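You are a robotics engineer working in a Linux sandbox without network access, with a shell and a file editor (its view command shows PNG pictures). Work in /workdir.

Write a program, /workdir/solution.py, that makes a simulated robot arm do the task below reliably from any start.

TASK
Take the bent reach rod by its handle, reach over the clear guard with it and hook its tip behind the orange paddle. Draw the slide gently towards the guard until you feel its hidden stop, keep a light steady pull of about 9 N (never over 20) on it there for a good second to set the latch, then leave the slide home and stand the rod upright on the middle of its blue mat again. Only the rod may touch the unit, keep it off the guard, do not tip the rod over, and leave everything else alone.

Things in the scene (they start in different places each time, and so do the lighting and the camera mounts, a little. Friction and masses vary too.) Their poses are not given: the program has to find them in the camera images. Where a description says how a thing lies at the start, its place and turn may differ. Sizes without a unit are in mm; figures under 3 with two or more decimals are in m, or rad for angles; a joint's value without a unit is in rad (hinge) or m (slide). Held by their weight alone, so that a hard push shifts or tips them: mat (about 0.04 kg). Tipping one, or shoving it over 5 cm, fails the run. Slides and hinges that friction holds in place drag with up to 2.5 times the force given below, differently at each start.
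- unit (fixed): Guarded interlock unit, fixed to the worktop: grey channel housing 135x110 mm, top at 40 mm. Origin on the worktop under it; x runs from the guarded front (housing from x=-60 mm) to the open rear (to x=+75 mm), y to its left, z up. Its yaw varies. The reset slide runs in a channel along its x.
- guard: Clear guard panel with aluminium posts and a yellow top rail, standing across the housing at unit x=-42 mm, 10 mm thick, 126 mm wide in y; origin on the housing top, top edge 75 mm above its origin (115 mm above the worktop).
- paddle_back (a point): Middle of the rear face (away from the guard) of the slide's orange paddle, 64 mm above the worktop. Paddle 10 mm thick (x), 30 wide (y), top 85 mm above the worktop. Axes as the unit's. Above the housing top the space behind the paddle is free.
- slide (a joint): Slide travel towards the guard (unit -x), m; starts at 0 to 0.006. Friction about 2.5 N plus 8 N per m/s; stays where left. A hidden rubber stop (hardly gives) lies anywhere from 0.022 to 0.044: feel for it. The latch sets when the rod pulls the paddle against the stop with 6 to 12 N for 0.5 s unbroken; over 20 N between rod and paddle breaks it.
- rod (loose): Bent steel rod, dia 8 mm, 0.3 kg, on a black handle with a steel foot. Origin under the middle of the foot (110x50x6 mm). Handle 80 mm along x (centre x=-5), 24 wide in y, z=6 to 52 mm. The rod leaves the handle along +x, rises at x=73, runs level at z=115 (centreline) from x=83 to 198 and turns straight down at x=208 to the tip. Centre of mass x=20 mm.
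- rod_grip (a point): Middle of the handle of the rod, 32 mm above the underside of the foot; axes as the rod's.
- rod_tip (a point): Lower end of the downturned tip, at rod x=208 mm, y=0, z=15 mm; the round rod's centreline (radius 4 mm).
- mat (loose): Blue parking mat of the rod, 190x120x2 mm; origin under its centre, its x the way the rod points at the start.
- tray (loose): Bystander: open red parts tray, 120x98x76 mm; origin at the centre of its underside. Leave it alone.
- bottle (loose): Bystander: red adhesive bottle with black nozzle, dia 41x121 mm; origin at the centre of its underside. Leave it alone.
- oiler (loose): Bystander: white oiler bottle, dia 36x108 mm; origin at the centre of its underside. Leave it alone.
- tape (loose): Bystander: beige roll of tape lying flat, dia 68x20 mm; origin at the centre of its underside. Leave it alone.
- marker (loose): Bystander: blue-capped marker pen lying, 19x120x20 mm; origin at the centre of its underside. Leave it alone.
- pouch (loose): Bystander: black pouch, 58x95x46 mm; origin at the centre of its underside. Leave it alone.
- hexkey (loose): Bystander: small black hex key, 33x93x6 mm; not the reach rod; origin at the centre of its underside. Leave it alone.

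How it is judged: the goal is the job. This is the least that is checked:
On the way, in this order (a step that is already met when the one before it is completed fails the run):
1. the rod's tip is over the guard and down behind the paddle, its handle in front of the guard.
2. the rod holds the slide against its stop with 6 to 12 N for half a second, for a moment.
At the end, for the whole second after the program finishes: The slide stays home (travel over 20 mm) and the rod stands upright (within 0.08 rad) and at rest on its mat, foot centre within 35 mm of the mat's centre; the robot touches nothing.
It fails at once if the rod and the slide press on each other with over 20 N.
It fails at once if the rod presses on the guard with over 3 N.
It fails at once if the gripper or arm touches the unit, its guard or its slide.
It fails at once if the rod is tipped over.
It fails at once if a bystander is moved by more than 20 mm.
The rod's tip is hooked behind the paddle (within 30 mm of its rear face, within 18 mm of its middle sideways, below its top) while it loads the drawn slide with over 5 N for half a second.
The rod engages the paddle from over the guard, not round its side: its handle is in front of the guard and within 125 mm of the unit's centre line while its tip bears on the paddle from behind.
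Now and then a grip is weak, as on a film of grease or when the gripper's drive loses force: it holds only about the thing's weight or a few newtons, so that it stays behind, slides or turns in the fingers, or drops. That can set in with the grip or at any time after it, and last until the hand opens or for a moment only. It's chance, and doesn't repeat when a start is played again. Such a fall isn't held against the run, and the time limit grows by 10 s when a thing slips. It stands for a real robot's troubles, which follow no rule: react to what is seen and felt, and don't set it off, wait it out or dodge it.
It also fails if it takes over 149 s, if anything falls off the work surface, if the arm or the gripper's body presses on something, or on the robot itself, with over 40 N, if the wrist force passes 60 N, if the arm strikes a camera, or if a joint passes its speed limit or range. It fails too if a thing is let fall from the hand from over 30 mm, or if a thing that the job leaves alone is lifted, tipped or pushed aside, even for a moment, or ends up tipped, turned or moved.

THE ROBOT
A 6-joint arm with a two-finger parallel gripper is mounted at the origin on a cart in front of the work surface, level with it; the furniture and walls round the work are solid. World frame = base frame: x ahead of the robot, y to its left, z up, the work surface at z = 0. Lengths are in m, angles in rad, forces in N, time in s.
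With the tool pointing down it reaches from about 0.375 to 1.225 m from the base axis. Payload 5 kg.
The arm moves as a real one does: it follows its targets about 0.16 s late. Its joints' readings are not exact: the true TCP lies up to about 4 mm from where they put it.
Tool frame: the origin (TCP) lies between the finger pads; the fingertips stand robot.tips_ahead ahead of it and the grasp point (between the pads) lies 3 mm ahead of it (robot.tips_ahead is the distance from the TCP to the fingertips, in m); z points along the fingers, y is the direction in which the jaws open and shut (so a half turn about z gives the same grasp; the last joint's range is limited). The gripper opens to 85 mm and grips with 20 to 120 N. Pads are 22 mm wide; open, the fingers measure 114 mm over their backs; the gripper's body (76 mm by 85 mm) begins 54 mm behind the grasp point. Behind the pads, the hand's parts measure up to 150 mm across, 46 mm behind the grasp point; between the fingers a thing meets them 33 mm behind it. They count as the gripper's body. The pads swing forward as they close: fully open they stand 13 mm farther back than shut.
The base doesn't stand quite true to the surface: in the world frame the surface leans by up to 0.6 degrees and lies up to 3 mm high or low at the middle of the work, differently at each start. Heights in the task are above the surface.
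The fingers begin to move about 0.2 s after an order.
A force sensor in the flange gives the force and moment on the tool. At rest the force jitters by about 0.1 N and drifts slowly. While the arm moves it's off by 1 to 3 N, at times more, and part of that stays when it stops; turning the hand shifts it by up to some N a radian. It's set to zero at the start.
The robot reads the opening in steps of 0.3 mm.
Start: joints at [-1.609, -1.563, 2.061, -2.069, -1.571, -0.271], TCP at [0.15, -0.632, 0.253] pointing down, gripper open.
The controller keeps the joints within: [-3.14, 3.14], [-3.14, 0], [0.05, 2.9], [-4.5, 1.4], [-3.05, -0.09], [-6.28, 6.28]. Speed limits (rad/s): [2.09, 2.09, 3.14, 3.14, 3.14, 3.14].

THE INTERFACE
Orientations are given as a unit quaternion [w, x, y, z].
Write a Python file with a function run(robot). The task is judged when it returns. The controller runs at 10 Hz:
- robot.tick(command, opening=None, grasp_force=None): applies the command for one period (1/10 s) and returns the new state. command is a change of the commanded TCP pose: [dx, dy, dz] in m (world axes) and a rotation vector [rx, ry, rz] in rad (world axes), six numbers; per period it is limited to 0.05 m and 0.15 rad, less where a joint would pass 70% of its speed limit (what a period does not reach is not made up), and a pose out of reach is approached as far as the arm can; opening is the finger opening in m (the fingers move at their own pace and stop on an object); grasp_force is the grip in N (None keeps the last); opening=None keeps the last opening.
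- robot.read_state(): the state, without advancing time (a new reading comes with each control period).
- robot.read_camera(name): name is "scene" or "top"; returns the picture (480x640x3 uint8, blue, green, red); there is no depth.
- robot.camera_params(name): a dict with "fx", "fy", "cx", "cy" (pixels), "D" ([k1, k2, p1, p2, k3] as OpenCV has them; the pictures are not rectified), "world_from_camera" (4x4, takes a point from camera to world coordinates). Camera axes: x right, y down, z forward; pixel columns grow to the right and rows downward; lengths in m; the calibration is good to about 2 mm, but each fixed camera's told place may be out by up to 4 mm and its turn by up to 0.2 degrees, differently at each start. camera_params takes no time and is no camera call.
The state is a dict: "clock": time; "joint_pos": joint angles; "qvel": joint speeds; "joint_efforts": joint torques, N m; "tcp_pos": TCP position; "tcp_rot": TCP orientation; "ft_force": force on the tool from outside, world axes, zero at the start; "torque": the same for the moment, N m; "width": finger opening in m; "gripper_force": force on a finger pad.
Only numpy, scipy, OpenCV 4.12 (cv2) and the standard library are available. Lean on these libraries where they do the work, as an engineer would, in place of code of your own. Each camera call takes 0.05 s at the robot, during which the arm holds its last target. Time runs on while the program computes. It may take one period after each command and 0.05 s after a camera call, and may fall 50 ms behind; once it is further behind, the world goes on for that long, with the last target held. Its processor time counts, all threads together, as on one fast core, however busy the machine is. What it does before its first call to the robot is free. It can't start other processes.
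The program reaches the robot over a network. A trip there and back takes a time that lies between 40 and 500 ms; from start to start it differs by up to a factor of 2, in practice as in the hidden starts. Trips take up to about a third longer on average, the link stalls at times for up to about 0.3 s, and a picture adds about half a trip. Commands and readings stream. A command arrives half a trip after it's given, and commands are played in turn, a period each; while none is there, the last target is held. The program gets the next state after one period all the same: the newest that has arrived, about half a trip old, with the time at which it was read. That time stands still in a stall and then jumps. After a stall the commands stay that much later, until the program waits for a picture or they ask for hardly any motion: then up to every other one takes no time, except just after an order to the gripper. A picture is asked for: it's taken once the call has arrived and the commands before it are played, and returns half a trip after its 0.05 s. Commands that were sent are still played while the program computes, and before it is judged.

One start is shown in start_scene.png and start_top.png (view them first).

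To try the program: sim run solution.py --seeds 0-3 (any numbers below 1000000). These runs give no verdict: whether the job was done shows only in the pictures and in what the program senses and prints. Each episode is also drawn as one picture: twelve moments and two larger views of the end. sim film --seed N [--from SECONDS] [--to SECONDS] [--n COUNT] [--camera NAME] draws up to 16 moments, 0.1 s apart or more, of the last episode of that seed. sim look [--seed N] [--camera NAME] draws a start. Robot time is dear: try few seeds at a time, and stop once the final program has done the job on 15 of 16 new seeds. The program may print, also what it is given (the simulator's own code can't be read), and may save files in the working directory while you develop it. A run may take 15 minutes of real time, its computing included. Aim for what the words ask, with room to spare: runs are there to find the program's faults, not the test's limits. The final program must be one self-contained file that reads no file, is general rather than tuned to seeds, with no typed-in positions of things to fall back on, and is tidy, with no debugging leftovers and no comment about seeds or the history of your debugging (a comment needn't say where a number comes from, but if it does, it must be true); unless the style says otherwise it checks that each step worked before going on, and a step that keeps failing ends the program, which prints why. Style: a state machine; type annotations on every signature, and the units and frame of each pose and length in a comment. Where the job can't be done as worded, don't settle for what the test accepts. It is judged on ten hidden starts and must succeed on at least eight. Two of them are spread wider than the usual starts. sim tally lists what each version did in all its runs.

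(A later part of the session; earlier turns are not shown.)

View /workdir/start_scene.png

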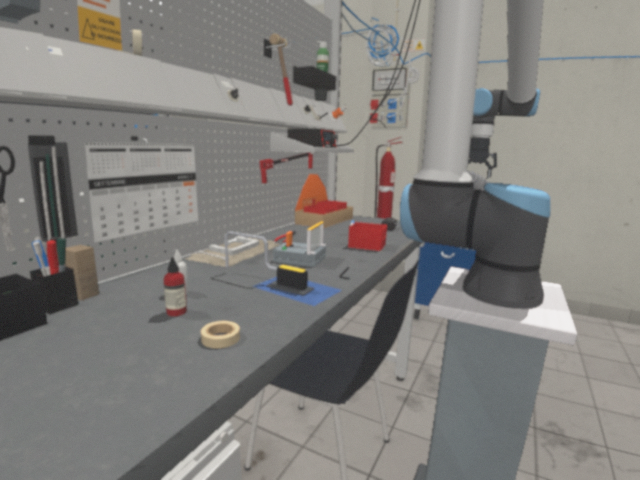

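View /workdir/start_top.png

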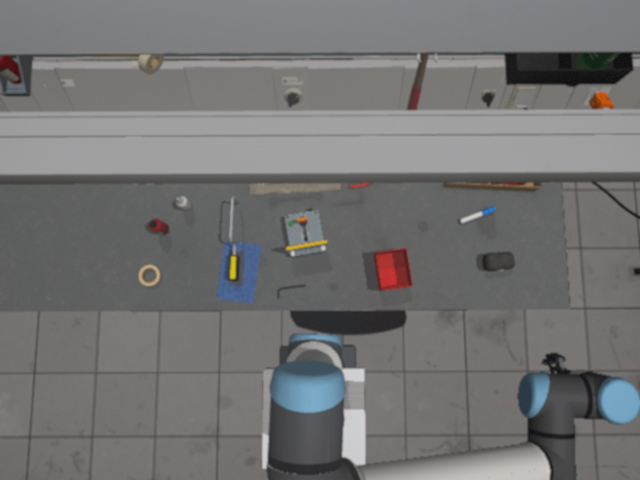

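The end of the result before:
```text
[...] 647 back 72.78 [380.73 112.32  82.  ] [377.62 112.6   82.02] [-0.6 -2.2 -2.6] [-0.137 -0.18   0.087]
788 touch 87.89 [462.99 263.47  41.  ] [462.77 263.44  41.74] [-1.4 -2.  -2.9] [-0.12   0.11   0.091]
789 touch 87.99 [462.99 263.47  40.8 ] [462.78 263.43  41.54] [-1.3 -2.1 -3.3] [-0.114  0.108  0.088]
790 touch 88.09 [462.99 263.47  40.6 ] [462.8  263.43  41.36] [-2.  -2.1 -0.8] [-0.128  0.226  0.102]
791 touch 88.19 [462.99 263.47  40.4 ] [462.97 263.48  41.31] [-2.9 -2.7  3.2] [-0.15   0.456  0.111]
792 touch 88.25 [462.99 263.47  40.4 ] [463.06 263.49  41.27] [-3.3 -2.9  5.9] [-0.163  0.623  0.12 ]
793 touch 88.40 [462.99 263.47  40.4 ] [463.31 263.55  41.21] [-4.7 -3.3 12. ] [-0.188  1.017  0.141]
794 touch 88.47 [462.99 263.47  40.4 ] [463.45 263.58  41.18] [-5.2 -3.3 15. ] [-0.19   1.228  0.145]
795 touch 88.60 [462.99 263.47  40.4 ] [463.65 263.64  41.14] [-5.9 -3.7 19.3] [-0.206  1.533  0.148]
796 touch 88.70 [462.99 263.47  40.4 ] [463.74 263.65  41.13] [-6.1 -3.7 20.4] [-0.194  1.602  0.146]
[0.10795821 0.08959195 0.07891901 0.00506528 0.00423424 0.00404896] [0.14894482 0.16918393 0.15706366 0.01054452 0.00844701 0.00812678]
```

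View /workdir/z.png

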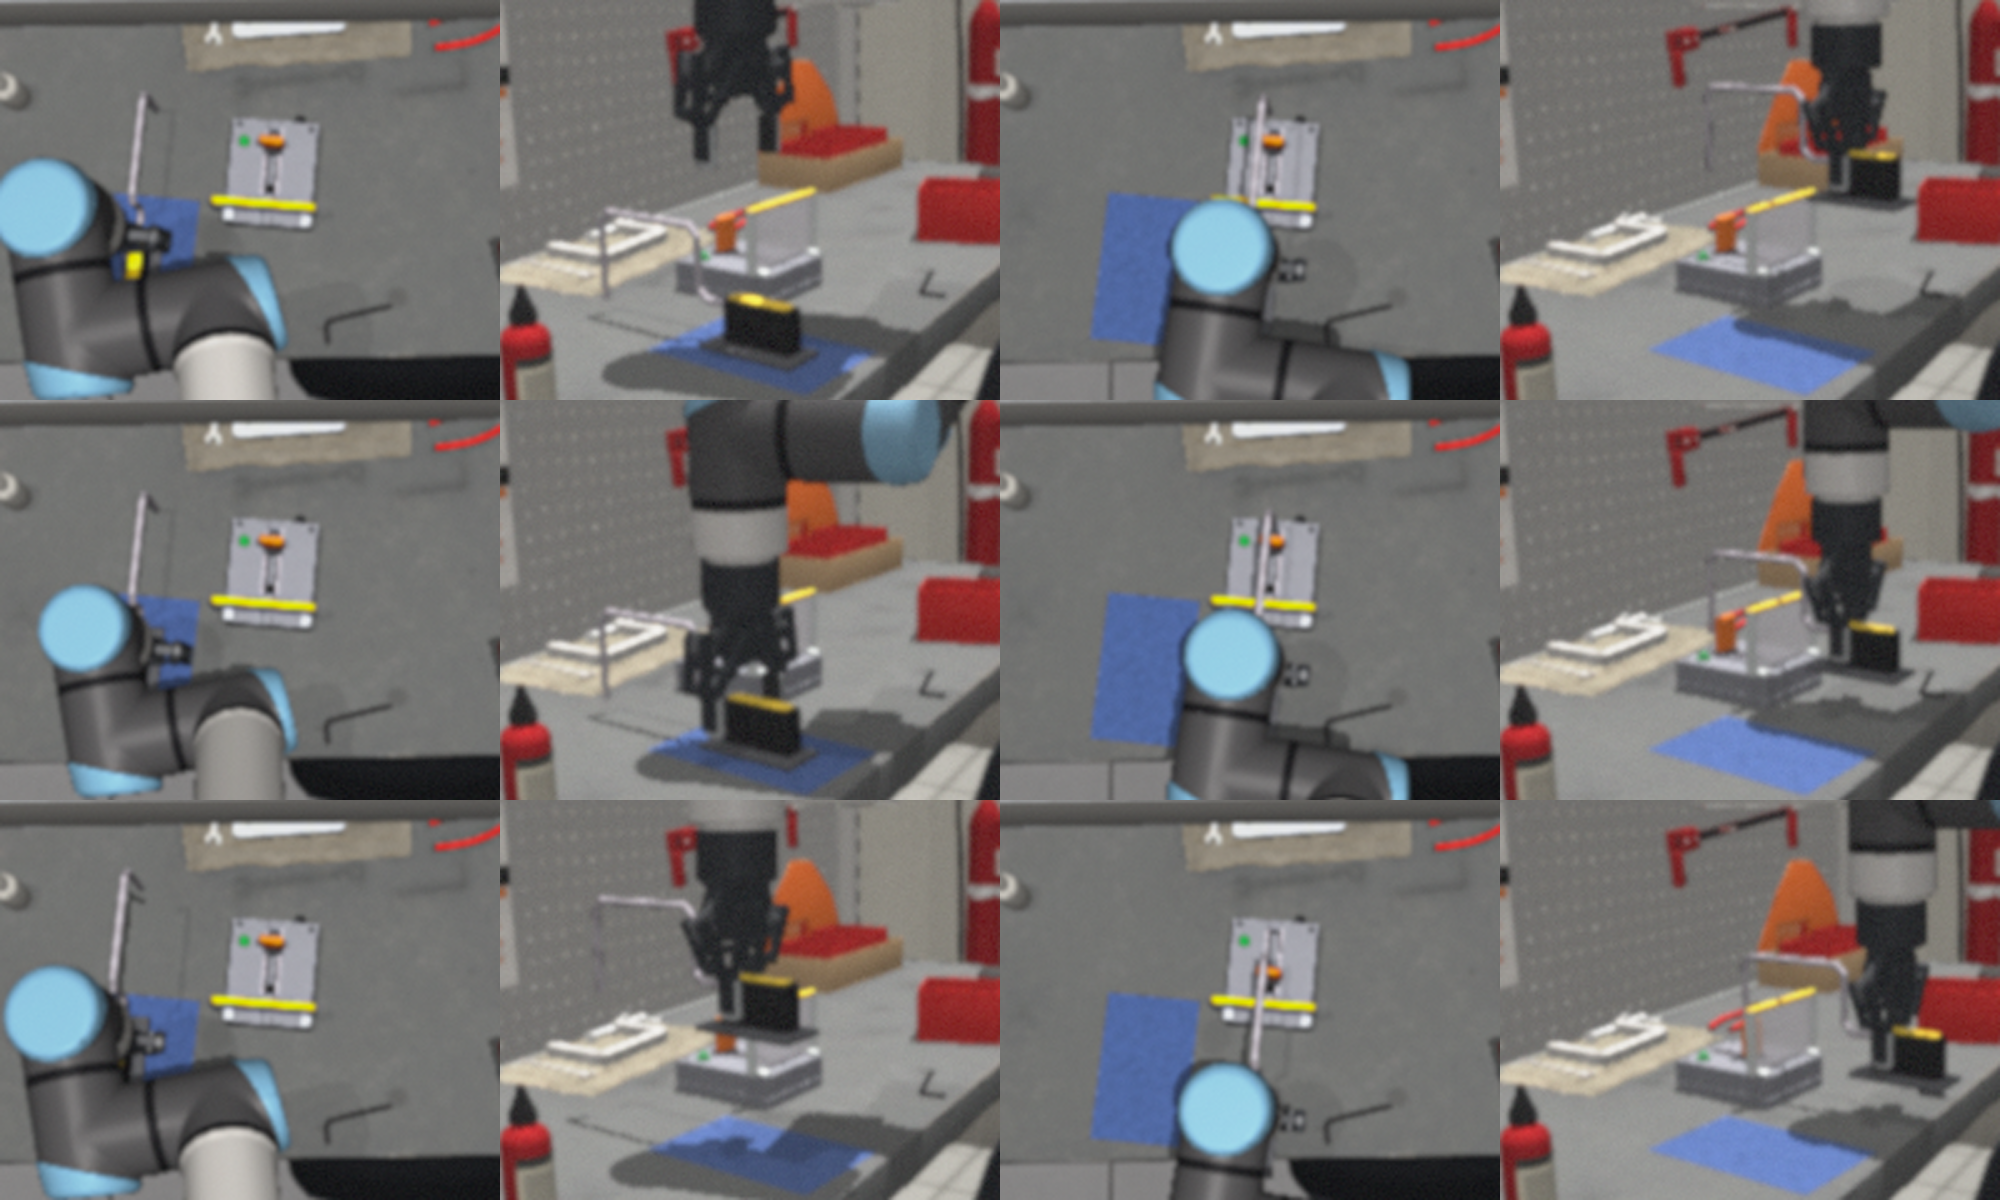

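```bash
cd /workdir; cat > solution.py <<'E'
"""Set the latch of the guarded unit with the reach rod, then park the rod on its mat.

Units are m, rad, N and s; picture coordinates are pixels (column, row).
A Pose is [x, y, z, yaw, pitch] in the world frame; a positive pitch lowers its x axis.
The hand's Pose is that of the TCP, with the fingers pointing down at zero pitch. The rod's
Pose is that of its point GRIP, so the two are equal while the rod is properly held.
"""
from __future__ import annotations

from dataclasses import dataclass
from enum import Enum, auto
from typing import Any, Callable

import cv2
import numpy as np
from scipy.ndimage import map_coordinates
from scipy.spatial.transform import Rotation

Array = np.ndarray
Pose = np.ndarray

# Rod: m, rod frame (origin under the middle of the foot, x towards the tip, z up).
GRIP = np.array([0.018, 0.0, 0.039])  # the TCP's place, next to the centre of mass
FOOT = np.zeros(3)
TIP = np.array([0.208, 0.0, 0.015])
STRIP = np.array([-0.005, 0.0, 0.053])  # middle of the yellow strip on the handle
STRIP_LENGTH = 0.070
ROD_RADIUS = 0.004
LEVEL_RUN = np.linspace([0.095, 0.0, 0.115], [0.198, 0.0, 0.115], 18)
DOWN_RUN = np.linspace([0.208, 0.0, 0.105], [0.208, 0.0, 0.035], 10)

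# Unit: m, unit frame (origin on the worktop, x from the guard to the rear, z up).
RAIL = np.array([-0.042, 0.0, 0.115])  # middle of the guard's yellow top rail
RAIL_LENGTH = 0.126
PADDLE_BACK = 0.051  # x of the paddle's rear face at zero travel
PADDLE_TOP = 0.085
HOOK_HEIGHT = 0.060  # z of the rod's tip when hooked
CARRY_HEIGHT = 0.145  # z of the rod's tip when carried, above the guard and the bystanders
BESIDE_GUARD = 0.140  # |y| at which rod and hand are clear of the guard

# Places of the hook, as the slide travel at which it would touch the paddle: m, unit -x.
ENTRY_TRAVEL = -0.012
FIRST_STOP, LAST_STOP = 0.022, 0.044
HOME_TRAVEL = 0.020
TRAVEL_MARGIN = 0.006

# Mat and hand: m; heights are world z.
MAT_SIZE = (0.120, 0.190)
MAT_TOP = 0.002
PARK_TOLERANCE = 0.020
CLEAR_HEIGHT = 0.190  # TCP height at which the empty hand passes over everything
OPENING = 0.062
HELD_WIDTH = (0.019, 0.029)

# Forces: N.
GRIP_FORCE, PLACING_GRIP_FORCE = 80.0, 25.0
STOP_FORCE = 8.0  # more than the slide's friction can be
LATCH_FORCE, LATCH_BAND = 9.0, 1.2
BUMP_FORCE = 14.0
TOUCH_FORCE = 2.0

# Pulling on the stop. The target leads the measured TCP by at most PULL_LEAD (m),
# which bounds the force however late the readings come.
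PULL_LEAD = 0.0012
ARM_STIFFNESS = 11500.0  # N/m, between the target and the measured TCP
STOP_STIFFNESS = 7300.0  # N/m, between the target and the stop
LATCH_TIME = 1.5  # s

PERIOD = 0.1  # s
MAX_FAILURES = 4  # of any one state
UP = np.array([0.0, 0.0, 1.0, 0.0, 0.0])  # change of a Pose per m of lift


class StepFailed(Exception):
    """A step did not have the effect it should have."""


# ------------------------------------------------------------------ geometry

def rotation(pose: Pose) -> Rotation:
    """Orientation of a pose in the world frame."""
    return Rotation.from_euler("ZY", pose[3:])


def to_world(pose: Pose, points: Array) -> Array:
    """Points (m) from the frame of a pose to the world frame."""
    return points @ rotation(pose).as_matrix().T + pose[:3]


def to_local(pose: Pose, points: Array) -> Array:
    """Points (m) from the world frame to the frame of a pose."""
    return (points - pose[:3]) @ rotation(pose).as_matrix()


def on_rod(rod: Pose, points: Array) -> Array:
    """Points (m) from the rod frame to the world frame."""
    return to_world(rod, points - GRIP)


def rod_pose(point: Array, place: Array, yaw: float, pitch: float = 0.0) -> Pose:
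    """The rod's pose that puts `point` (m, rod frame) at `place` (m, world)."""
    return np.r_[to_world(np.r_[place, yaw, pitch], GRIP - point), yaw, pitch]


def at_height(pose: Pose, height: float) -> Pose:
    """The same pose at another world z (m)."""
    return pose + UP * (height - pose[2])


def carried(pose: Pose) -> Pose:
    """The rod's pose above `pose`, with the tip at carrying height."""
    return at_height(pose, CARRY_HEIGHT + GRIP[2] - TIP[2])


def grid(*axes: Array) -> Array:
    """Every combination of the axes' values, one to a row."""
    return np.stack(np.meshgrid(*axes, indexing="ij"), -1).reshape(-1, len(axes))


# -------------------------------------------------------------------- vision

class Camera:
    """A fixed camera and its calibration."""

    def __init__(self, robot: Any, name: str) -> None:
        params = robot.camera_params(name)
        self.robot, self.name = robot, name
        self.matrix = np.array([[params["fx"], 0.0, params["cx"]],
                                [0.0, params["fy"], params["cy"]], [0.0, 0.0, 1.0]])
        self.distortion = np.array(params["D"], float)
        frame = np.array(params["world_from_camera"], float)
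        self.axes, self.position = frame[:3, :3], frame[:3, 3]  # world frame; m

    def picture(self) -> Array:
        """A new picture, with the lens distortion taken out."""
        return cv2.undistort(self.robot.read_camera(self.name), self.matrix, self.distortion)

    def project(self, points: Array) -> Array:
        """Pixels of points (m, world)."""
        scaled = (points - self.position) @ (self.axes @ self.matrix.T)
        return scaled[..., :2] / scaled[..., 2:]

    def locate(self, pixels: Array, height: float) -> Array:
        """Points (m, world) seen at the pixels, given their world z (m)."""
        rays = np.c_[pixels, np.ones(len(pixels))] @ np.linalg.inv(self.matrix).T @ self.axes.T
        return self.position + rays * (height - self.position[2]) / rays[:, 2:]

    def sample(self, image: Array, points: Array) -> Array:
        """Values of a one-channel image where points (m, world) appear."""
        pixels = self.project(points)
        return map_coordinates(image, [pixels[..., 1], pixels[..., 0]], order=1)


def regions(mask: Array, min_pixels: int) -> list[Array]:
    """The connected parts of a mask, each as a mask."""
    count, labels, stats, _ = cv2.connectedComponentsWithStats(mask.astype(np.uint8))
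    return [(labels == i).astype(np.uint8) for i in range(1, count)
            if stats[i, cv2.CC_STAT_AREA] >= min_pixels]


def yellowness(picture: Array) -> Array:
    """Saturation (0 to 1) of the yellow pixels, which shadows hardly change."""
    blue, green, red = cv2.split(picture.astype(np.float32))
    return np.clip((np.minimum(red, green) - blue) / (red + 20), 0, 1) * (green > 0.65 * red)


def thin_lines(image: Array) -> Array:
    """Evidence (0 to 1) of bright lines no wider than the rod in a one-channel image."""
    lines = cv2.morphologyEx(cv2.GaussianBlur(image, (0, 0), 0.7), cv2.MORPH_TOPHAT,
                             cv2.getStructuringElement(cv2.MORPH_ELLIPSE, (9, 9)))
    return cv2.GaussianBlur(lines / (lines + 25), (0, 0), 0.7)


def find_yellow_bar(camera: Camera, picture: Array, name: str,
                    length: float, height: float) -> tuple[Array, float]:
    """Middle (m, world) and heading (rad, world, modulo pi) of a level yellow bar.

    `length` (m) is the bar's and `height` (m) is the world z of its top.
    """
    blue, green, red = cv2.split(picture.astype(np.float32))
    strength = np.minimum(red, green) - blue
    bars = []
    for region in regions(yellowness(picture) > 0.35, 30):
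        pixels = cv2.findNonZero(cv2.dilate(region, np.ones((5, 5))))[:, 0]
        weights = strength[pixels[:, 1], pixels[:, 0]]
        weights = np.clip(weights / weights.max() - 0.1, 0, 0.5)
        points = camera.locate(pixels, height)
        variances, directions = np.linalg.eigh(np.cov(points[:, :2].T, aweights=weights))
        across, along = np.sqrt(12 * variances)
        misfit = abs(along / length - 1)
        if misfit < 0.15 and across < 0.026:
            bars.append((misfit, np.average(points, 0, weights),
                         float(np.arctan2(directions[1, 1], directions[0, 1]))))
    if not bars:
        raise StepFailed(f"cannot see {name}")
    return min(bars, key=lambda bar: bar[0])[1:]


def facing_ahead(heading: float) -> float:
    """Of a line's two headings (rad, world), the one that points away from the robot."""
    return (heading + np.pi / 2) % np.pi - np.pi / 2


def find_unit(camera: Camera, picture: Array) -> Pose:
    """The unit's pose, from the guard's rail in a picture from above."""
    middle, heading = find_yellow_bar(camera, picture, "the guard's rail", RAIL_LENGTH, RAIL[2])
    angles = [facing_ahead(heading + np.pi / 2), 0.0]
    return np.r_[to_world(np.r_[middle, angles], -RAIL), angles]


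def find_rod(camera: Camera, picture: Array) -> Pose:
    """The standing rod's pose, from its handle in a picture from above."""
    middle, heading = find_yellow_bar(camera, picture, "the top of the rod's handle",
                                      STRIP_LENGTH, STRIP[2] + MAT_TOP)
    return rod_pose(STRIP, middle, facing_ahead(heading))


def find_mat(camera: Camera, picture: Array) -> Array:
    """The middle of the mat's top (m, world) in a picture from above."""
    blue, _, red = cv2.split(picture.astype(np.float32))
    mask = ((blue - red) / (blue + 20) > 0.25).astype(np.uint8)
    for region in regions(cv2.morphologyEx(mask, cv2.MORPH_CLOSE, np.ones((7, 7))), 500):
        points = camera.locate(cv2.findNonZero(region)[:, 0], MAT_TOP)
        middle, size, _ = cv2.minAreaRect(points[:, :2].astype(np.float32))
        if np.allclose(sorted(size), MAT_SIZE, atol=0.02):
            return np.r_[middle, MAT_TOP]
    raise StepFailed("cannot see the mat")


def find_travel(camera: Camera, picture: Array, unit: Pose) -> float:
    """The slide's travel (m), from the paddle's rear top edge in a picture from above."""
    blue, green, red = cv2.split(picture.astype(np.float32))
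    travels = np.arange(-0.010, LAST_STOP + 0.020, 0.00025)
    points = grid(PADDLE_BACK - travels, np.linspace(-0.010, 0.010, 9), np.array([PADDLE_TOP]))
    orange = camera.sample(red - blue, to_world(unit, points)).reshape(len(travels), -1).mean(1)
    if np.ptp(orange) < 40:
        raise StepFailed("cannot see the paddle")
    return float(travels[np.argmax(orange > (orange.min() + orange.max()) / 2)])


def side_offset(camera: Camera, picture: Array, rod: Pose) -> Array:
    """Sideways shift (m, world) of the rod's level run from `rod`, in a picture from above."""
    lines = thin_lines(picture.min(2).astype(np.float32))
    shifts = np.outer(np.arange(-0.014, 0.0141, 0.0005), rotation(rod).apply([0, 1, 0]))
    scores = camera.sample(lines, on_rod(rod, LEVEL_RUN) + shifts[:, None]).mean(1)
    if np.ptp(scores) < 0.12:
        raise StepFailed("cannot see the rod's level run in line with its handle")
    return shifts[np.argmax(scores)]


class SideView:
    """Fits the rod's shape to the pictures of a camera that sees it from the side."""

    def __init__(self, camera: Camera, rod: Pose) -> None:
        """Takes the background picture and paints the standing rod out of it."""
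        self.camera = camera
        picture = camera.picture()
        riser = np.array([[0.073, 0.0, 0.042], [0.073, 0.0, 0.112]])  # m, rod frame
        outline = camera.project(on_rod(rod, np.vstack([riser, LEVEL_RUN, DOWN_RUN, TIP])))
        mask = np.zeros(picture.shape[:2], np.uint8)
        cv2.polylines(mask, [np.round(outline).astype(np.int32)], False, 1, 9)
        self.background = cv2.inpaint(picture, mask, 3, cv2.INPAINT_TELEA)
        # The part of the strip behind the fingers, and its surroundings: m, rod frame.
        strip = STRIP + np.linspace([-0.031, 0.0, 0.0], [0.0, 0.0, 0.0], 6)
        beyond = STRIP + np.linspace([-0.039, 0.0, 0.0], [-0.051, 0.0, 0.0], 3)
        self.steel_points = np.vstack([LEVEL_RUN, DOWN_RUN])
        self.strip_points = np.vstack([strip, beyond])
        self.strip_weights = np.r_[np.full(6, 0.1), np.full(3, -0.1)]

    def _evidence(self) -> tuple[Array, Array]:
        """Where a new picture shows thin things that the background lacks, and yellow."""
        picture = self.camera.picture()
        change = cv2.absdiff(picture, self.background).max(2).astype(np.float32)
        return thin_lines(change), cv2.GaussianBlur(yellowness(picture), (0, 0), 0.7)

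    def _scores(self, evidence: tuple[Array, Array], rod: Pose, shifts: Array) -> Array:
        """How well the rod fits when moved by each of the shifts (m, world)."""
        steel = self.camera.sample(evidence[0], on_rod(rod, self.steel_points) + shifts[:, None])
        strip = self.camera.sample(evidence[1], on_rod(rod, self.strip_points) + shifts[:, None])
        return steel.mean(1) + strip @ self.strip_weights - np.linalg.norm(shifts, axis=1)

    def align(self, rod: Pose) -> None:
        """Corrects the camera's place so that it sees the rod where it is known to be."""
        steps = np.arange(-0.013, 0.0131, 0.0005)
        shifts = grid(steps, steps) @ self.camera.axes[:, :2].T
        best = np.argmax(self._scores(self._evidence(), rod, shifts))
        self.camera.position = self.camera.position - shifts[best]

    def deviation(self, rod: Pose) -> Deviation:
        """How the rod now lies relative to `rod`, in the ways it can move between the pads."""
        evidence = self._evidence()

        def best_fit(aheads: Array, ups: Array, pitches: Array) -> tuple[float, Deviation]:
            local = grid(aheads, np.zeros(1), ups)
            shifts = rotation(rod).apply(local)
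            scores = np.array([self._scores(evidence, rod + [0, 0, 0, 0, pitch], shifts)
                               for pitch in pitches]) - 0.1 * np.abs(pitches)[:, None]
            i, j = np.unravel_index(np.argmax(scores), scores.shape)
            return scores[i, j], Deviation(local[j, 0], local[j, 2], pitches[i])

        _, rough = best_fit(np.arange(-0.012, 0.033, 0.004), np.arange(-0.036, 0.016, 0.003),
                            np.arange(-0.275, 0.61, 0.025))
        near = np.linspace(-1, 1, 13)
        score, fine = best_fit(rough.ahead + 0.004 * near, rough.up + 0.004 * near,
                               rough.pitch + 0.03 * near)
        if score < 0.3:
            raise StepFailed("cannot see the rod where it should be")
        return fine


@dataclass
class Deviation:
    """The rod's shift along x and z (m) and its turn about y (rad), in its expected frame."""
    ahead: float = 0.0
    up: float = 0.0
    pitch: float = 0.0

    def tip_sag(self) -> float:
        """How much lower (m) the tip is than expected."""
        return (TIP[0] - GRIP[0]) * np.sin(self.pitch) - self.up

    def foot_sag(self) -> float:
        """How much lower (m) the lower end of the foot is than expected."""
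        ends = np.array([-0.055, 0.055]) - GRIP[0]
        return np.max(ends * np.sin(self.pitch)) - self.up

    def is_slip(self) -> bool:
        """Whether it is more than the error of the measurement."""
        return abs(self.ahead) > 0.007 or abs(self.up) > 0.005 or abs(self.tip_sag()) > 0.009


# -------------------------------------------------------------------- motion

class Arm:
    """Streams the hand's target to the robot and watches the grip and the wrist force."""

    def __init__(self, robot: Any) -> None:
        self.robot = robot
        self.state = robot.read_state()
        self.target = self.pose()
        self.holding = False

    def pose(self) -> Pose:
        """The hand's measured pose."""
        ahead = Rotation.from_quat(np.roll(self.state["tcp_rot"], -1)).apply([1, 0, 0])
        return np.r_[self.state["tcp_pos"], np.arctan2(ahead[1], ahead[0]), -np.arcsin(ahead[2])]

    def force(self) -> Array:
        """The latest force on the hand (N, world axes)."""
        return np.array(self.state["ft_force"])

    def has_handle(self) -> bool:
        """Whether the fingers stand a handle's width apart."""
        return HELD_WIDTH[0] < self.state["width"] < HELD_WIDTH[1]

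    def step(self, target: Pose, opening: float | None = None, force: float | None = None) -> None:
        """One control period, with a new finger opening (m) and grip force (N) if given."""
        turn = (rotation(target) * rotation(self.target).inv()).as_rotvec()
        self.state = self.robot.tick(np.r_[target[:3] - self.target[:3], turn].tolist(),
                                     opening=opening, grasp_force=force)
        self.target = target
        if self.holding and self.state["width"] < HELD_WIDTH[0]:
            self.holding = False
            raise StepFailed("the rod has left the fingers")

    def wait_for(self, condition: Callable[[], bool], timeout: float) -> bool:
        """Holds still until the condition is met, for at most `timeout` (s)."""
        for _ in range(round(timeout / PERIOD)):
            self.step(self.target)
            if condition():
                return True
        return False

    def rest(self, duration: float) -> Array:
        """Holds still for `duration` (s); returns the mean force (N, world axes) at its end."""
        forces = []
        for _ in range(round(duration / PERIOD)):
            self.step(self.target)
            forces.append(self.force())
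        return np.mean(forces[-4:], 0)

    def move(self, goal: Pose, speed: float, settle: bool = True, swing: bool = False) -> None:
        """Moves smoothly at a mean `speed` (m/s): straight, or swinging round the base."""
        start, force_before = self.target, self.force()
        distance = np.linalg.norm(goal[:3] - start[:3])
        duration = max(distance / speed, np.abs(goal[3:] - start[3:]).max() / 0.5, 0.5)
        radii = np.hypot([start[0], goal[0]], [start[1], goal[1]])
        bearings = np.arctan2([start[1], goal[1]], [start[0], goal[0]])
        for phase in np.linspace(0, np.pi, int(np.ceil(duration / PERIOD)) + 1)[1:]:
            share = (1 - np.cos(phase)) / 2
            target = start + share * (goal - start)
            if swing:
                radius, bearing = np.array([radii, bearings]) @ [1 - share, share]
                target[:2] = radius * np.cos(bearing), radius * np.sin(bearing)
            self.step(target)
            if np.linalg.norm(self.force()) > np.linalg.norm(force_before) + BUMP_FORCE:
                raise StepFailed("the hand or the rod ran into something")
        if settle and not self.wait_for(self._arrived, 2.5):
            self.target = self.pose()
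            raise StepFailed("the arm did not reach its target")

    def _arrived(self) -> bool:
        return bool(np.linalg.norm(self.pose()[:3] - self.target[:3]) < 0.0015
                    and np.abs(self.state["qvel"]).max() < 0.008)

    def creep(self, direction: Array, speed: float, lead: float, slack: Array) -> None:
        """One period along `direction` (change of a Pose per m) at up to `speed` (m/s).

        The target stays within `lead` (m) of the measured pose, not counting `slack`, the
        difference between the two when the hand is free and at rest.
        """
        room = lead - (self.target - self.pose() - slack) @ direction
        self.step(self.target + direction * np.clip(room, 0.0, speed * PERIOD))

    def close(self) -> None:
        """Grips the handle."""
        self.step(self.target, 0.0, GRIP_FORCE)
        self.wait_for(lambda: self.state["width"] < HELD_WIDTH[1], 3.0)
        self.rest(0.4)
        if not self.has_handle():
            raise StepFailed("the fingers did not close on the handle")
        self.holding = True

    def open(self) -> None:
        """Opens the fingers."""
        self.holding = False
        self.step(self.target, OPENING)
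        if not self.wait_for(lambda: self.state["width"] > OPENING - 0.008, 3.0):
            raise StepFailed("the fingers did not open")


# ------------------------------------------------------------- state machine

class State(Enum):
    SURVEY = auto()
    GRASP = auto()
    LIFT = auto()
    HOOK = auto()
    DRAW = auto()
    LATCH = auto()
    UNHOOK = auto()
    PARK = auto()
    WITHDRAW = auto()
    INSPECT = auto()
    RESCUE = auto()
    DONE = auto()


class Job:
    """The task. Each state has a method of its name that returns the next state."""

    # Set by the survey.
    unit: Pose
    rod: Pose  # where the rod was last seen standing
    parked: Pose  # the rod on the middle of its mat
    side_view: SideView
    # Set on hooking, with the rod free and at rest.
    free_force: Array  # N, world axes
    slack: Array  # target minus measured Pose

    def __init__(self, robot: Any) -> None:
        self.arm = Arm(robot)
        self.top, self.scene = Camera(robot, "top"), Camera(robot, "scene")
        self.in_hand = Deviation()
        self.free_travel = FIRST_STOP  # m; the stop is known not to come before it
        self.top_aligned = False
        self.latched = False

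    def run(self) -> None:
        """Steps through the states until the job is done or one of them keeps failing."""
        state = State.SURVEY
        failures = dict.fromkeys(State, 0)
        while state is not State.DONE:
            try:
                state = getattr(self, state.name.lower())()
            except StepFailed as reason:
                self.report(f"{state.name} failed: {reason}")
                failures[state] += 1
                if failures[state] == MAX_FAILURES:
                    self.report(f"giving up, {state.name} keeps failing: {reason}")
                    return
                if state not in (State.SURVEY, State.INSPECT):
                    state = State.RESCUE if self.arm.holding else State.WITHDRAW

    # States

    def survey(self) -> State:
        """Finds the unit, the rod and the mat."""
        picture = self.top.picture()
        self.unit = find_unit(self.top, picture)
        self.rod = find_rod(self.top, picture)
        mat = find_mat(self.top, picture)
        to_tip = on_rod(self.rod, TIP) - mat  # the tip's first place is known to be free
        self.parked = rod_pose(FOOT, mat, np.arctan2(to_tip[1], to_tip[0]))
        self.side_view = SideView(self.scene, self.rod)
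        return State.GRASP

    def grasp(self) -> State:
        """Takes the handle from above and aligns the cameras on the rod in the fingers."""
        self.arm.step(self.arm.target, OPENING)
        above = np.r_[to_world(self.rod, np.array([0.0, 0.0, 0.140])), self.rod[3:]]
        self.arm.move(above, 0.30, settle=False, swing=True)
        self.arm.move(self.rod, 0.07)
        self.arm.close()
        self.in_hand = Deviation()
        self.side_view.align(self.arm.target)
        if not self.top_aligned:
            error = side_offset(self.top, self.top.picture(), self.arm.target)
            self.top.position = self.top.position - error
            self.unit[:3] -= error
            self.parked[:3] -= error
            self.top_aligned = True
        return State.LIFT

    def lift(self) -> State:
        """Lifts the rod a little, sees that it came along, and raises it to carrying height."""
        self.arm.move(self.rod + 0.015 * UP, 0.025)
        self.check_grip()
        self.arm.move(carried(self.rod), 0.08, settle=False)
        return State.PARK if self.latched else State.HOOK

    def hook(self) -> State:
        """Reaches over the guard and lowers the tip behind the paddle."""
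        entry = self.hooked(ENTRY_TRAVEL)
        self.arm.move(carried(entry), 0.15)
        self.check_grip()
        self.arm.move(entry, 0.06)
        self.check_grip()
        self.free_force = self.arm.rest(0.4)
        self.slack = self.arm.target - self.arm.pose()
        return State.DRAW

    def draw(self) -> State:
        """Draws the slide until its stop is felt, creeping wherever the stop may be."""
        self.arm.move(self.hooked(self.free_travel - TRAVEL_MARGIN), 0.012)
        next_check = self.travel()
        while self.pull() < STOP_FORCE:
            if self.travel() > LAST_STOP + TRAVEL_MARGIN:
                raise StepFailed("no stop within the slide's travel")
            if self.travel() >= next_check:
                self.check_grip()
                self.free_travel = max(self.free_travel, self.travel() - abs(self.in_hand.ahead))
                next_check = self.travel() + 0.004
            self.arm.creep(self.inwards(), 0.002, PULL_LEAD, self.slack)
        return State.LATCH

    def latch(self) -> State:
        """Keeps a steady pull on the stop, with the slide at a standstill."""
        arm, inwards = self.arm, self.inwards()
        lead = (arm.target - arm.pose() - self.slack) @ inwards
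        wanted = self.pull() / ARM_STIFFNESS + (LATCH_FORCE - self.pull()) / STOP_STIFFNESS
        arm.step(arm.target + inwards * (wanted - lead))
        arm.rest(0.7)
        since, travel = arm.state["clock"], self.travel()
        for _ in range(round(7.0 / PERIOD)):
            lack = LATCH_FORCE - self.pull()
            if abs(lack) > LATCH_BAND or abs(self.travel() - travel) > 0.0002:
                since, travel = arm.state["clock"], self.travel()
            elif arm.state["clock"] - since >= LATCH_TIME:
                self.check_grip()
                self.latched = True
                self.report(f"held {self.pull():.1f} N on the stop at {travel * 1e3:.1f} mm")
                return State.UNHOOK
            arm.step(arm.target + inwards * 0.06 * lack / STOP_STIFFNESS)
        raise StepFailed("the pull on the stop did not become steady")

    def unhook(self) -> State:
        """Backs the tip off the paddle and lifts it out."""
        self.arm.move(self.arm.target - 0.010 * self.inwards(), 0.015, settle=False)
        self.arm.move(carried(self.arm.target), 0.07)
        self.check_grip()
        return State.PARK

    def park(self) -> State:
        """Carries the rod to the middle of the mat and stands it there."""
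        self.arm.move(at_height(self.parked, self.arm.target[2]), 0.15, settle=False)
        self.set_down(self.parked)
        return State.WITHDRAW

    def withdraw(self) -> State:
        """Opens the hand and moves it up and to the right, out of both cameras' way."""
        self.arm.open()
        self.arm.move(at_height(self.arm.target, CLEAR_HEIGHT), 0.12, settle=False)
        x, y = self.arm.target[:2]
        self.arm.move(np.array([x, y - 0.280, CLEAR_HEIGHT, 0.0, 0.0]), 0.25)
        return State.INSPECT

    def inspect(self) -> State:
        """Looks at the released rod: either the job is done or the rod is to be taken again."""
        picture = self.top.picture()
        self.rod = find_rod(self.top, picture)
        if self.latched and np.linalg.norm((self.rod - self.parked)[:2]) < PARK_TOLERANCE:
            if np.linalg.norm(side_offset(self.top, picture, self.rod)) > 0.007:
                raise StepFailed("the rod leans")
            travel = find_travel(self.top, picture, self.unit)
            miss = find_mat(self.top, picture) - on_rod(self.rod, FOOT)
            if travel < HOME_TRAVEL:
                self.latched = False
            elif np.linalg.norm(miss) > PARK_TOLERANCE:
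                self.parked[:3] = self.rod[:3] + miss
            else:
                self.report(f"done: slide home at {travel * 1e3:.1f} mm, rod upright "
                            f"{np.linalg.norm(miss) * 1e3:.1f} mm from the middle of the mat")
                return State.DONE
        elif self.over_unit(self.rod):  # the housing may prop the tip up
            seen = self.side_view.deviation(self.rod)
            self.rod = rod_pose(STRIP, on_rod(self.rod, STRIP), self.rod[3], seen.pitch)
            self.rod[2] = GRIP[2] + MAT_TOP + max(seen.up, -MAT_TOP)
        return State.GRASP

    def rescue(self) -> State:
        """Stands a badly held rod down for a new grip, without raising it far."""
        arm = self.arm
        arm.rest(0.8)
        if arm.target[2] < self.parked[2] + 0.020 and not self.over_unit(arm.target):
            self.set_down(at_height(arm.target, self.parked[2]))
            return State.WITHDRAW
        if np.linalg.norm((arm.target - self.rod)[:2]) < 0.001:
            self.set_down(self.rod)
            return State.WITHDRAW
        if self.over_unit(arm.target):
            self.in_hand = self.side_view.deviation(arm.target)
            entry = self.hooked(ENTRY_TRAVEL + max(self.in_hand.ahead, 0.0))
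            sag = np.clip(self.in_hand.tip_sag(), 0.0, 0.1)
            height = max(arm.target[2], entry[2] + sag + 0.005)
            backed_off = arm.target - self.inwards() * np.clip(
                (arm.target - entry) @ self.inwards(), 0.0, 0.008)
            arm.move(backed_off, 0.015, settle=False)
            arm.move(at_height(backed_off, height), 0.03, settle=False)
            beside = to_local(self.unit, arm.target[:3])
            beside[1] = np.copysign(BESIDE_GUARD, to_local(self.unit, self.parked[:3])[1])
            arm.move(np.r_[to_world(self.unit, beside), arm.target[3:]], 0.07, settle=False)
        return State.PARK

    # Helpers

    def set_down(self, standing: Pose) -> None:
        """Lowers the rod to about the pose `standing`, until its weight is felt to go."""
        arm = self.arm
        arm.move(at_height(standing, min(arm.target[2], standing[2] + 0.042)), 0.08)
        self.in_hand = self.side_view.deviation(arm.target)
        # A lighter grip lets the handle slide before an early landing can overload the wrist.
        arm.step(arm.target, force=PLACING_GRIP_FORCE)
        height = standing[2] + max(self.in_hand.foot_sag(), 0.0) + 0.003
        arm.move(at_height(standing, min(arm.target[2], height)), 0.035)
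        hanging = arm.rest(0.4)[2]
        slack = arm.target - arm.pose()
        for _ in range(round(10.0 / PERIOD)):
            if arm.force()[2] > hanging + TOUCH_FORCE or arm.target[2] < standing[2] - 0.005:
                break
            arm.creep(-UP, 0.002, 0.0007, slack)

    def check_grip(self) -> None:
        """Sees that the rod still lies in the hand as it was gripped."""
        seen = self.in_hand = self.side_view.deviation(self.arm.target)
        if seen.is_slip():
            raise StepFailed(f"the rod slipped {seen.ahead * 1e3:.0f} mm ahead and "
                             f"{-seen.up * 1e3:.0f} mm down and turned {seen.pitch:.2f} rad")

    def hooked(self, travel: float) -> Pose:
        """The rod's pose with its hook on the paddle at a slide travel (m)."""
        tip = np.array([PADDLE_BACK + ROD_RADIUS - travel, 0.0, HOOK_HEIGHT])  # m, unit frame
        return rod_pose(TIP, to_world(self.unit, tip), self.unit[3])

    def inwards(self) -> Array:
        """The change of the hand's Pose per m of slide travel."""
        return np.r_[rotation(self.unit).apply([-1, 0, 0]), 0.0, 0.0]

    def travel(self) -> float:
        """The slide travel (m) that the hand's measured pose stands for."""
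        return float((self.arm.pose() - self.hooked(0.0)) @ self.inwards())

    def pull(self) -> float:
        """The rod's pull on the paddle (N, towards the guard)."""
        return float((self.free_force - self.arm.force()) @ self.inwards()[:3])

    def over_unit(self, rod: Pose) -> bool:
        """Whether the rod's tip is behind the guard and within its width."""
        x, y, _ = to_local(self.unit, on_rod(rod, TIP))
        return bool(x > RAIL[0] and abs(y) < RAIL_LENGTH / 2 + 0.010)

    def report(self, message: str) -> None:
        """Prints a message with the robot's time."""
        print(f"{self.arm.state['clock']:6.1f} s  {message}")


def run(robot: Any) -> None:
    """Does the job."""
    Job(robot).run()
E
cat > off.py <<'E'
import pickle,time
from solution import *
np.set_printoptions(suppress=True,precision=4)
class Fake:
    def __init__(s,p): s.p=p
    def camera_params(s,n): return s.p[n]
    def read_camera(s,n): return s.im[n]
if __name__=='__main__':
  for k in (0,2,4,5,11,14,20,23):
    d=pickle.load(open(f'caps/{k}.pkl','rb'));f=Fake({c:d[c+'_p'] for c in('top','scene')});f.im={c:d[c][0] for c in f.p}
    top=Camera(f,'top');sc=Camera(f,'scene');t=time.process_time();p=top.picture();u=find_unit(top,p);r=find_rod(top,p);m=find_mat(top,p);sv=SideView(sc,r);t=time.process_time()-t
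    p0=sc.position.copy();sv.align(r)
    print(k,u,r,(m-on_rod(r,FOOT))*1e3,'travel %.1f'%(find_travel(top,p,u)*1e3),side_offset(top,p,r)*1e3,(sc.position-p0)*1e3,'%.2f'%t)
  log,pics,P=pickle.load(open('exp5.pkl','rb'))[:3];f=Fake(P);f.im=pics['start'];top=Camera(f,'top');sc=Camera(f,'scene')
  sv=SideView(sc,find_rod(top,top.picture()))
  for n in ['closed','lifted','hover','hooked','hold','back']:
    f.im=pics[n];a=Arm.__new__(Arm);a.state=pics[n]['s'];p=a.pose();p[:3]=to_world(p,np.array([.003,0,0]))
    if n=='closed': sv.align(p);print(side_offset(top,top.picture(),p))
    t=time.process_time();d=sv.deviation(p);print(n,np.array([d.ahead*1e3,d.up*1e3,d.pitch]),time.process_time()-t,sv._scores(sv._evidence(),p,np.array([[0,0,0],[0,0,.02]])))
E
python3 off.py
```

```text
0 [ 0.6042  0.0341  0.     -0.2167  0.    ] [ 0.4815  0.3669  0.041  -0.5362  0.    ] [1.8496 7.1115 0.    ] travel 6.0 [1.0218 1.7193 0.    ] [ 8.6122  5.2783 -2.6399] 0.04
2 [ 0.6252 -0.0025  0.     -0.1811  0.    ] [ 0.5075  0.2316  0.041  -0.7572  0.    ] [-1.7015  7.2367  0.    ] travel 2.3 [1.7172 1.8169 0.    ] [4.9593 0.2918 8.2353] 0.05
4 [ 0.6247 -0.0335  0.     -0.1879  0.    ] [ 0.5155 -0.2318  0.041  -0.0394  0.    ] [-11.492   10.0825   0.    ] travel 2.3 [0.0197 0.4996 0.    ] [-4.5506 -1.1751 -4.2909] 0.04
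5 [ 0.5565  0.0949  0.     -0.0968  0.    ] [ 0.4653  0.2629  0.041  -0.1026  0.    ] [-0.2333 -4.1143  0.    ] travel 4.3 [0.1024 0.9947 0.    ] [-3.8099 -1.2688 -3.4821] 0.04
11 [ 0.5881 -0.0621  0.     -0.2054  0.    ] [ 0.4632 -0.2945  0.041  -0.0974  0.    ] [ -1.7713 -10.2062   0.    ] travel 5.3 [-0.0486 -0.4976 -0.    ] [-1.9    -1.6334  1.993 ] 0.05
14 [0.5653 0.078  0.     0.1588 0.    ] [ 0.4998 -0.1843  0.041   0.2924  0.    ] [  0.5857 -15.4299   0.    ] travel 2.8 [-0.  0.  0.] [0. 0. 0.] 0.05
20 [ 0.5712 -0.0914  0.      0.0075  0.    ] [ 0.4546  0.2464  0.041  -0.2896  0.    ] [15.9428  0.8183  0.    ] travel 5.0 [0. 0. 0.] [ 0.3238 -0.7233  3.4091] 0.04
23 [ 0.6354  0.0623  0.     -0.174   0.    ] [ 0.4847 -0.2721  0.041   0.2863  0.    ] [-2.8781 -6.6938  0.    ] travel 5.0 [-0.  0.  0.] [ 2.3653  1.8752 -1.9721] 0.04
[-0.0002 -0.0015 -0.    ]
closed [ 0.     -1.3333 -0.025 ] 0.04155136000000015 [0.6971 0.1057]
lifted [ 1.3333 -1.3333 -0.02  ] 0.03860333000000016 [0.5855 0.0667]
hover [-2.     -1.3333 -0.025 ] 0.04061717999999992 [0.5657 0.0336]
hooked [-1.3333 -1.3333 -0.02  ] 0.03858586999999991 [0.6585 0.0511]
hold [ 0.    0.   -0.01] 0.041507760000000005 [0.7467 0.0853]
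back [-1.3333 -0.6667 -0.015 ] 0.03556358000000026 [0.7739 0.0964]
```

```bash
cd /workdir; cat > harness.txt <<'E'

import pickle
class Spy:
    def __init__(s,r): s.r=r;s.log=[];s.pics=[];s.tag='';s.t0=0;s.job=None;s.fired=False;s.until=None
    def __getattr__(s,n): return getattr(s.r,n)
    def tick(s,c,opening=None,grasp_force=None):
        now=s.log[-1]['clock'] if s.log else 0
        if INJ and not s.fired and s.tag==INJ[0] and now-s.t0>=INJ[1]:
            s.fired=True;opening=INJ[2];print('   INJECT',now);s.until=now+INJ[3]
        elif s.until and opening: s.until=None
        elif s.until and now>=s.until: opening=0.;s.until=None
        st=s.r.tick(c,opening=opening,grasp_force=grasp_force);s.log.append({**st,'cmd':s.job.arm.target.copy(),'tag':s.tag});return st
    def read_camera(s,n):
        im=s.r.read_camera(n);pickle.dump(('pic',n,s.tag,s.r.read_state()['clock'],s.job.arm.target,im),s.f);s.flush();return im
    def flush(s):
        pickle.dump(('log',s.log[s.n:]),s.f);s.n=len(s.log);s.f.flush()
def run(robot):
    np.set_printoptions(suppress=True,precision=3,linewidth=200)
    spy=Spy(robot);spy.n=0;spy.f=open('logs/last.pkl','wb');pickle.dump(('par',{c:robot.camera_params(c) for c in('top','scene')}),spy.f)
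    job=spy.job=Job(spy)
    def wrap(n):
        f=getattr(job,n)
        def g():
            spy.tag=n;spy.t0=job.arm.state['clock'];print('\n[%s %.1f]'%(n,spy.t0),end=' ');i=len(spy.log);r=f()
            if n=='survey':
                print(job.unit,job.rod,end='')
                try: print('travel0 %.1f'%(1e3*find_travel(job.top,job.top.picture(),job.unit)),end='')
                except StepFailed: pass
            if n=='inspect': print(job.rod,end='')
            if n=='grasp': print('top',(job.top.position-Camera(robot,'top').position)*1e3,'scene',(job.scene.position-Camera(robot,'scene').position)*1e3,end='')
            if n in('draw','latch'):
                P=np.array([(job.free_force-s['ft_force'])@job.inwards()[:3] for s in spy.log[i:]]);T=np.array([(s['tcp_pos']-job.hooked(0)[:3])@job.inwards()[:3] for s in spy.log[i:]])
                print('contact<%.1f median %.1f max %.1f'%(T[np.argmax(P>2)]*1e3,np.median(P),P.max()),end='')
            return r
        setattr(job,n,g)
    for st in State:
        if st is not State.DONE: wrap(st.name.lower())
    dv=SideView.deviation
    def dev(s,r):
        d=dv(s,r);print('(%.0f %.0f %.3f)'%(d.ahead*1e3,d.up*1e3,d.pitch),end=' ');return d
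    SideView.deviation=dev
    job.run();spy.flush()
E
mkdir -p logs; cat > dev.sh <<'E'
# usage: dev.sh seed [injection]
(cat solution.py; echo "INJ=${2:-None}"; cat harness.txt) > dev.py; sim run dev.py --seeds $1; mv logs/last.pkl logs/$1.pkl
E
sh dev.sh 2; sh dev.sh 4
```

```text
seed 2: ran (101.57 s, 0.05 s of it while the program computed)
  peaks (forces smoothed over 0.04 s; joint_speed as a share of its limit): {'wrist_N': 10.07, 'joint_speed': 0.41}
  printed:
    
    [survey 0.0] [ 0.625 -0.003  0.    -0.181  0.   ] [ 0.507  0.232  0.041 -0.757  0.   ]travel0 2.3
    [grasp 0.0]    9.2 s  GRASP failed: the arm did not reach its target
    
    [withdraw 9.2] 
    [inspect 13.1] [ 0.507  0.232  0.041 -0.757  0.   ]
    [grasp 13.1] top [-3.091 -3.27   0.   ] scene [ 0.254 -2.569  9.197]
    [lift 19.3] (-16 -5 0.535)   21.5 s  LIFT failed: the rod slipped -16 mm ahead and 5 mm down and turned 0.54 rad
    
    [rescue 21.5] (-16 -5 0.540) 
    [withdraw 35.1] 
    [inspect 39.7] [ 0.505  0.23   0.041 -0.769  0.   ]
    [grasp 39.7] top [-3.091 -3.27   0.   ] scene [-1.322 -3.859 10.647]
    [lift 46.1] (-16 -3 0.550)   47.8 s  LIFT failed: the rod slipped -16 mm ahead and 3 mm down and turned 0.55 rad
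    
    [rescue 47.8] (-16 -3 0.550) 
    [withdraw 61.4] 
    [inspect 65.9] [ 0.503  0.228  0.041 -0.769  0.   ]
    [grasp 65.9] top [-3.091 -3.27   0.   ] scene [-1.701 -4.209 11.131]
    [lift 72.0] (-16 -2 0.555)   73.8 s  LIFT failed: the rod slipped -16 mm ahead and 2 mm down and turned 0.56 rad
    
    [rescue 73.8] (-16 -2 0.555) 
    [withdraw 87.4] 
    [inspect 91.8] [ 0.501  0.226  0.041 -0.775  0.   ]
    [grasp 91.8] top [-3.091 -3.27   0.   ] scene [ 7.011  0.703 10.658]
    [lift 97.8] (-1 -14 0.455)   99.6 s  LIFT failed: the rod slipped -1 mm ahead and 14 mm down and turned 0.46 rad
      99.6 s  giving up, LIFT keeps failing: the rod slipped -1 mm ahead and 14 mm down and turned 0.46 rad
seed 2 drawn, picture: /workdir/pics/film_11_2.png
1 run
seed 4: ran (66.82 s)
  peaks (forces smoothed over 0.04 s; joint_speed as a share of its limit): {'wrist_N': 12.75, 'joint_speed': 0.25}
  printed:
    
    [survey 0.0] [ 0.625 -0.034  0.    -0.188  0.   ] [ 0.515 -0.232  0.041 -0.039  0.   ]travel0 2.3
    [grasp 0.0] top [0.078 1.998 0.   ] scene [-4.617 -1.066 -4.774]
    [lift 9.2] (1 -1 -0.010) 
    [hook 14.5] (2 -1 -0.010) (0 -1 -0.010) 
    [draw 21.2] (0 -1 -0.010) (-1 -1 -0.010) (0 -1 -0.010) (3 -1 -0.010) (3 0 -0.005) contact<4.2 median 3.0 max 8.4
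    [latch 43.0] (2 0 -0.010)   45.2 s  held 9.0 N on the stop at 33.9 mm
    contact<33.9 median 9.3 max 12.1
    [unhook 45.2] (2 -1 -0.010) 
    [park 48.9] (3 -1 -0.010) 
    [withdraw 60.2] 
    [inspect 64.5]   64.5 s  done: slide home at 32.3 mm, rod upright 1.7 mm from the middle of the mat
    [ 0.504 -0.219  0.041 -0.087  0.   ]
seed 4 drawn, picture: /workdir/pics/film_12_4.png
1 run
```

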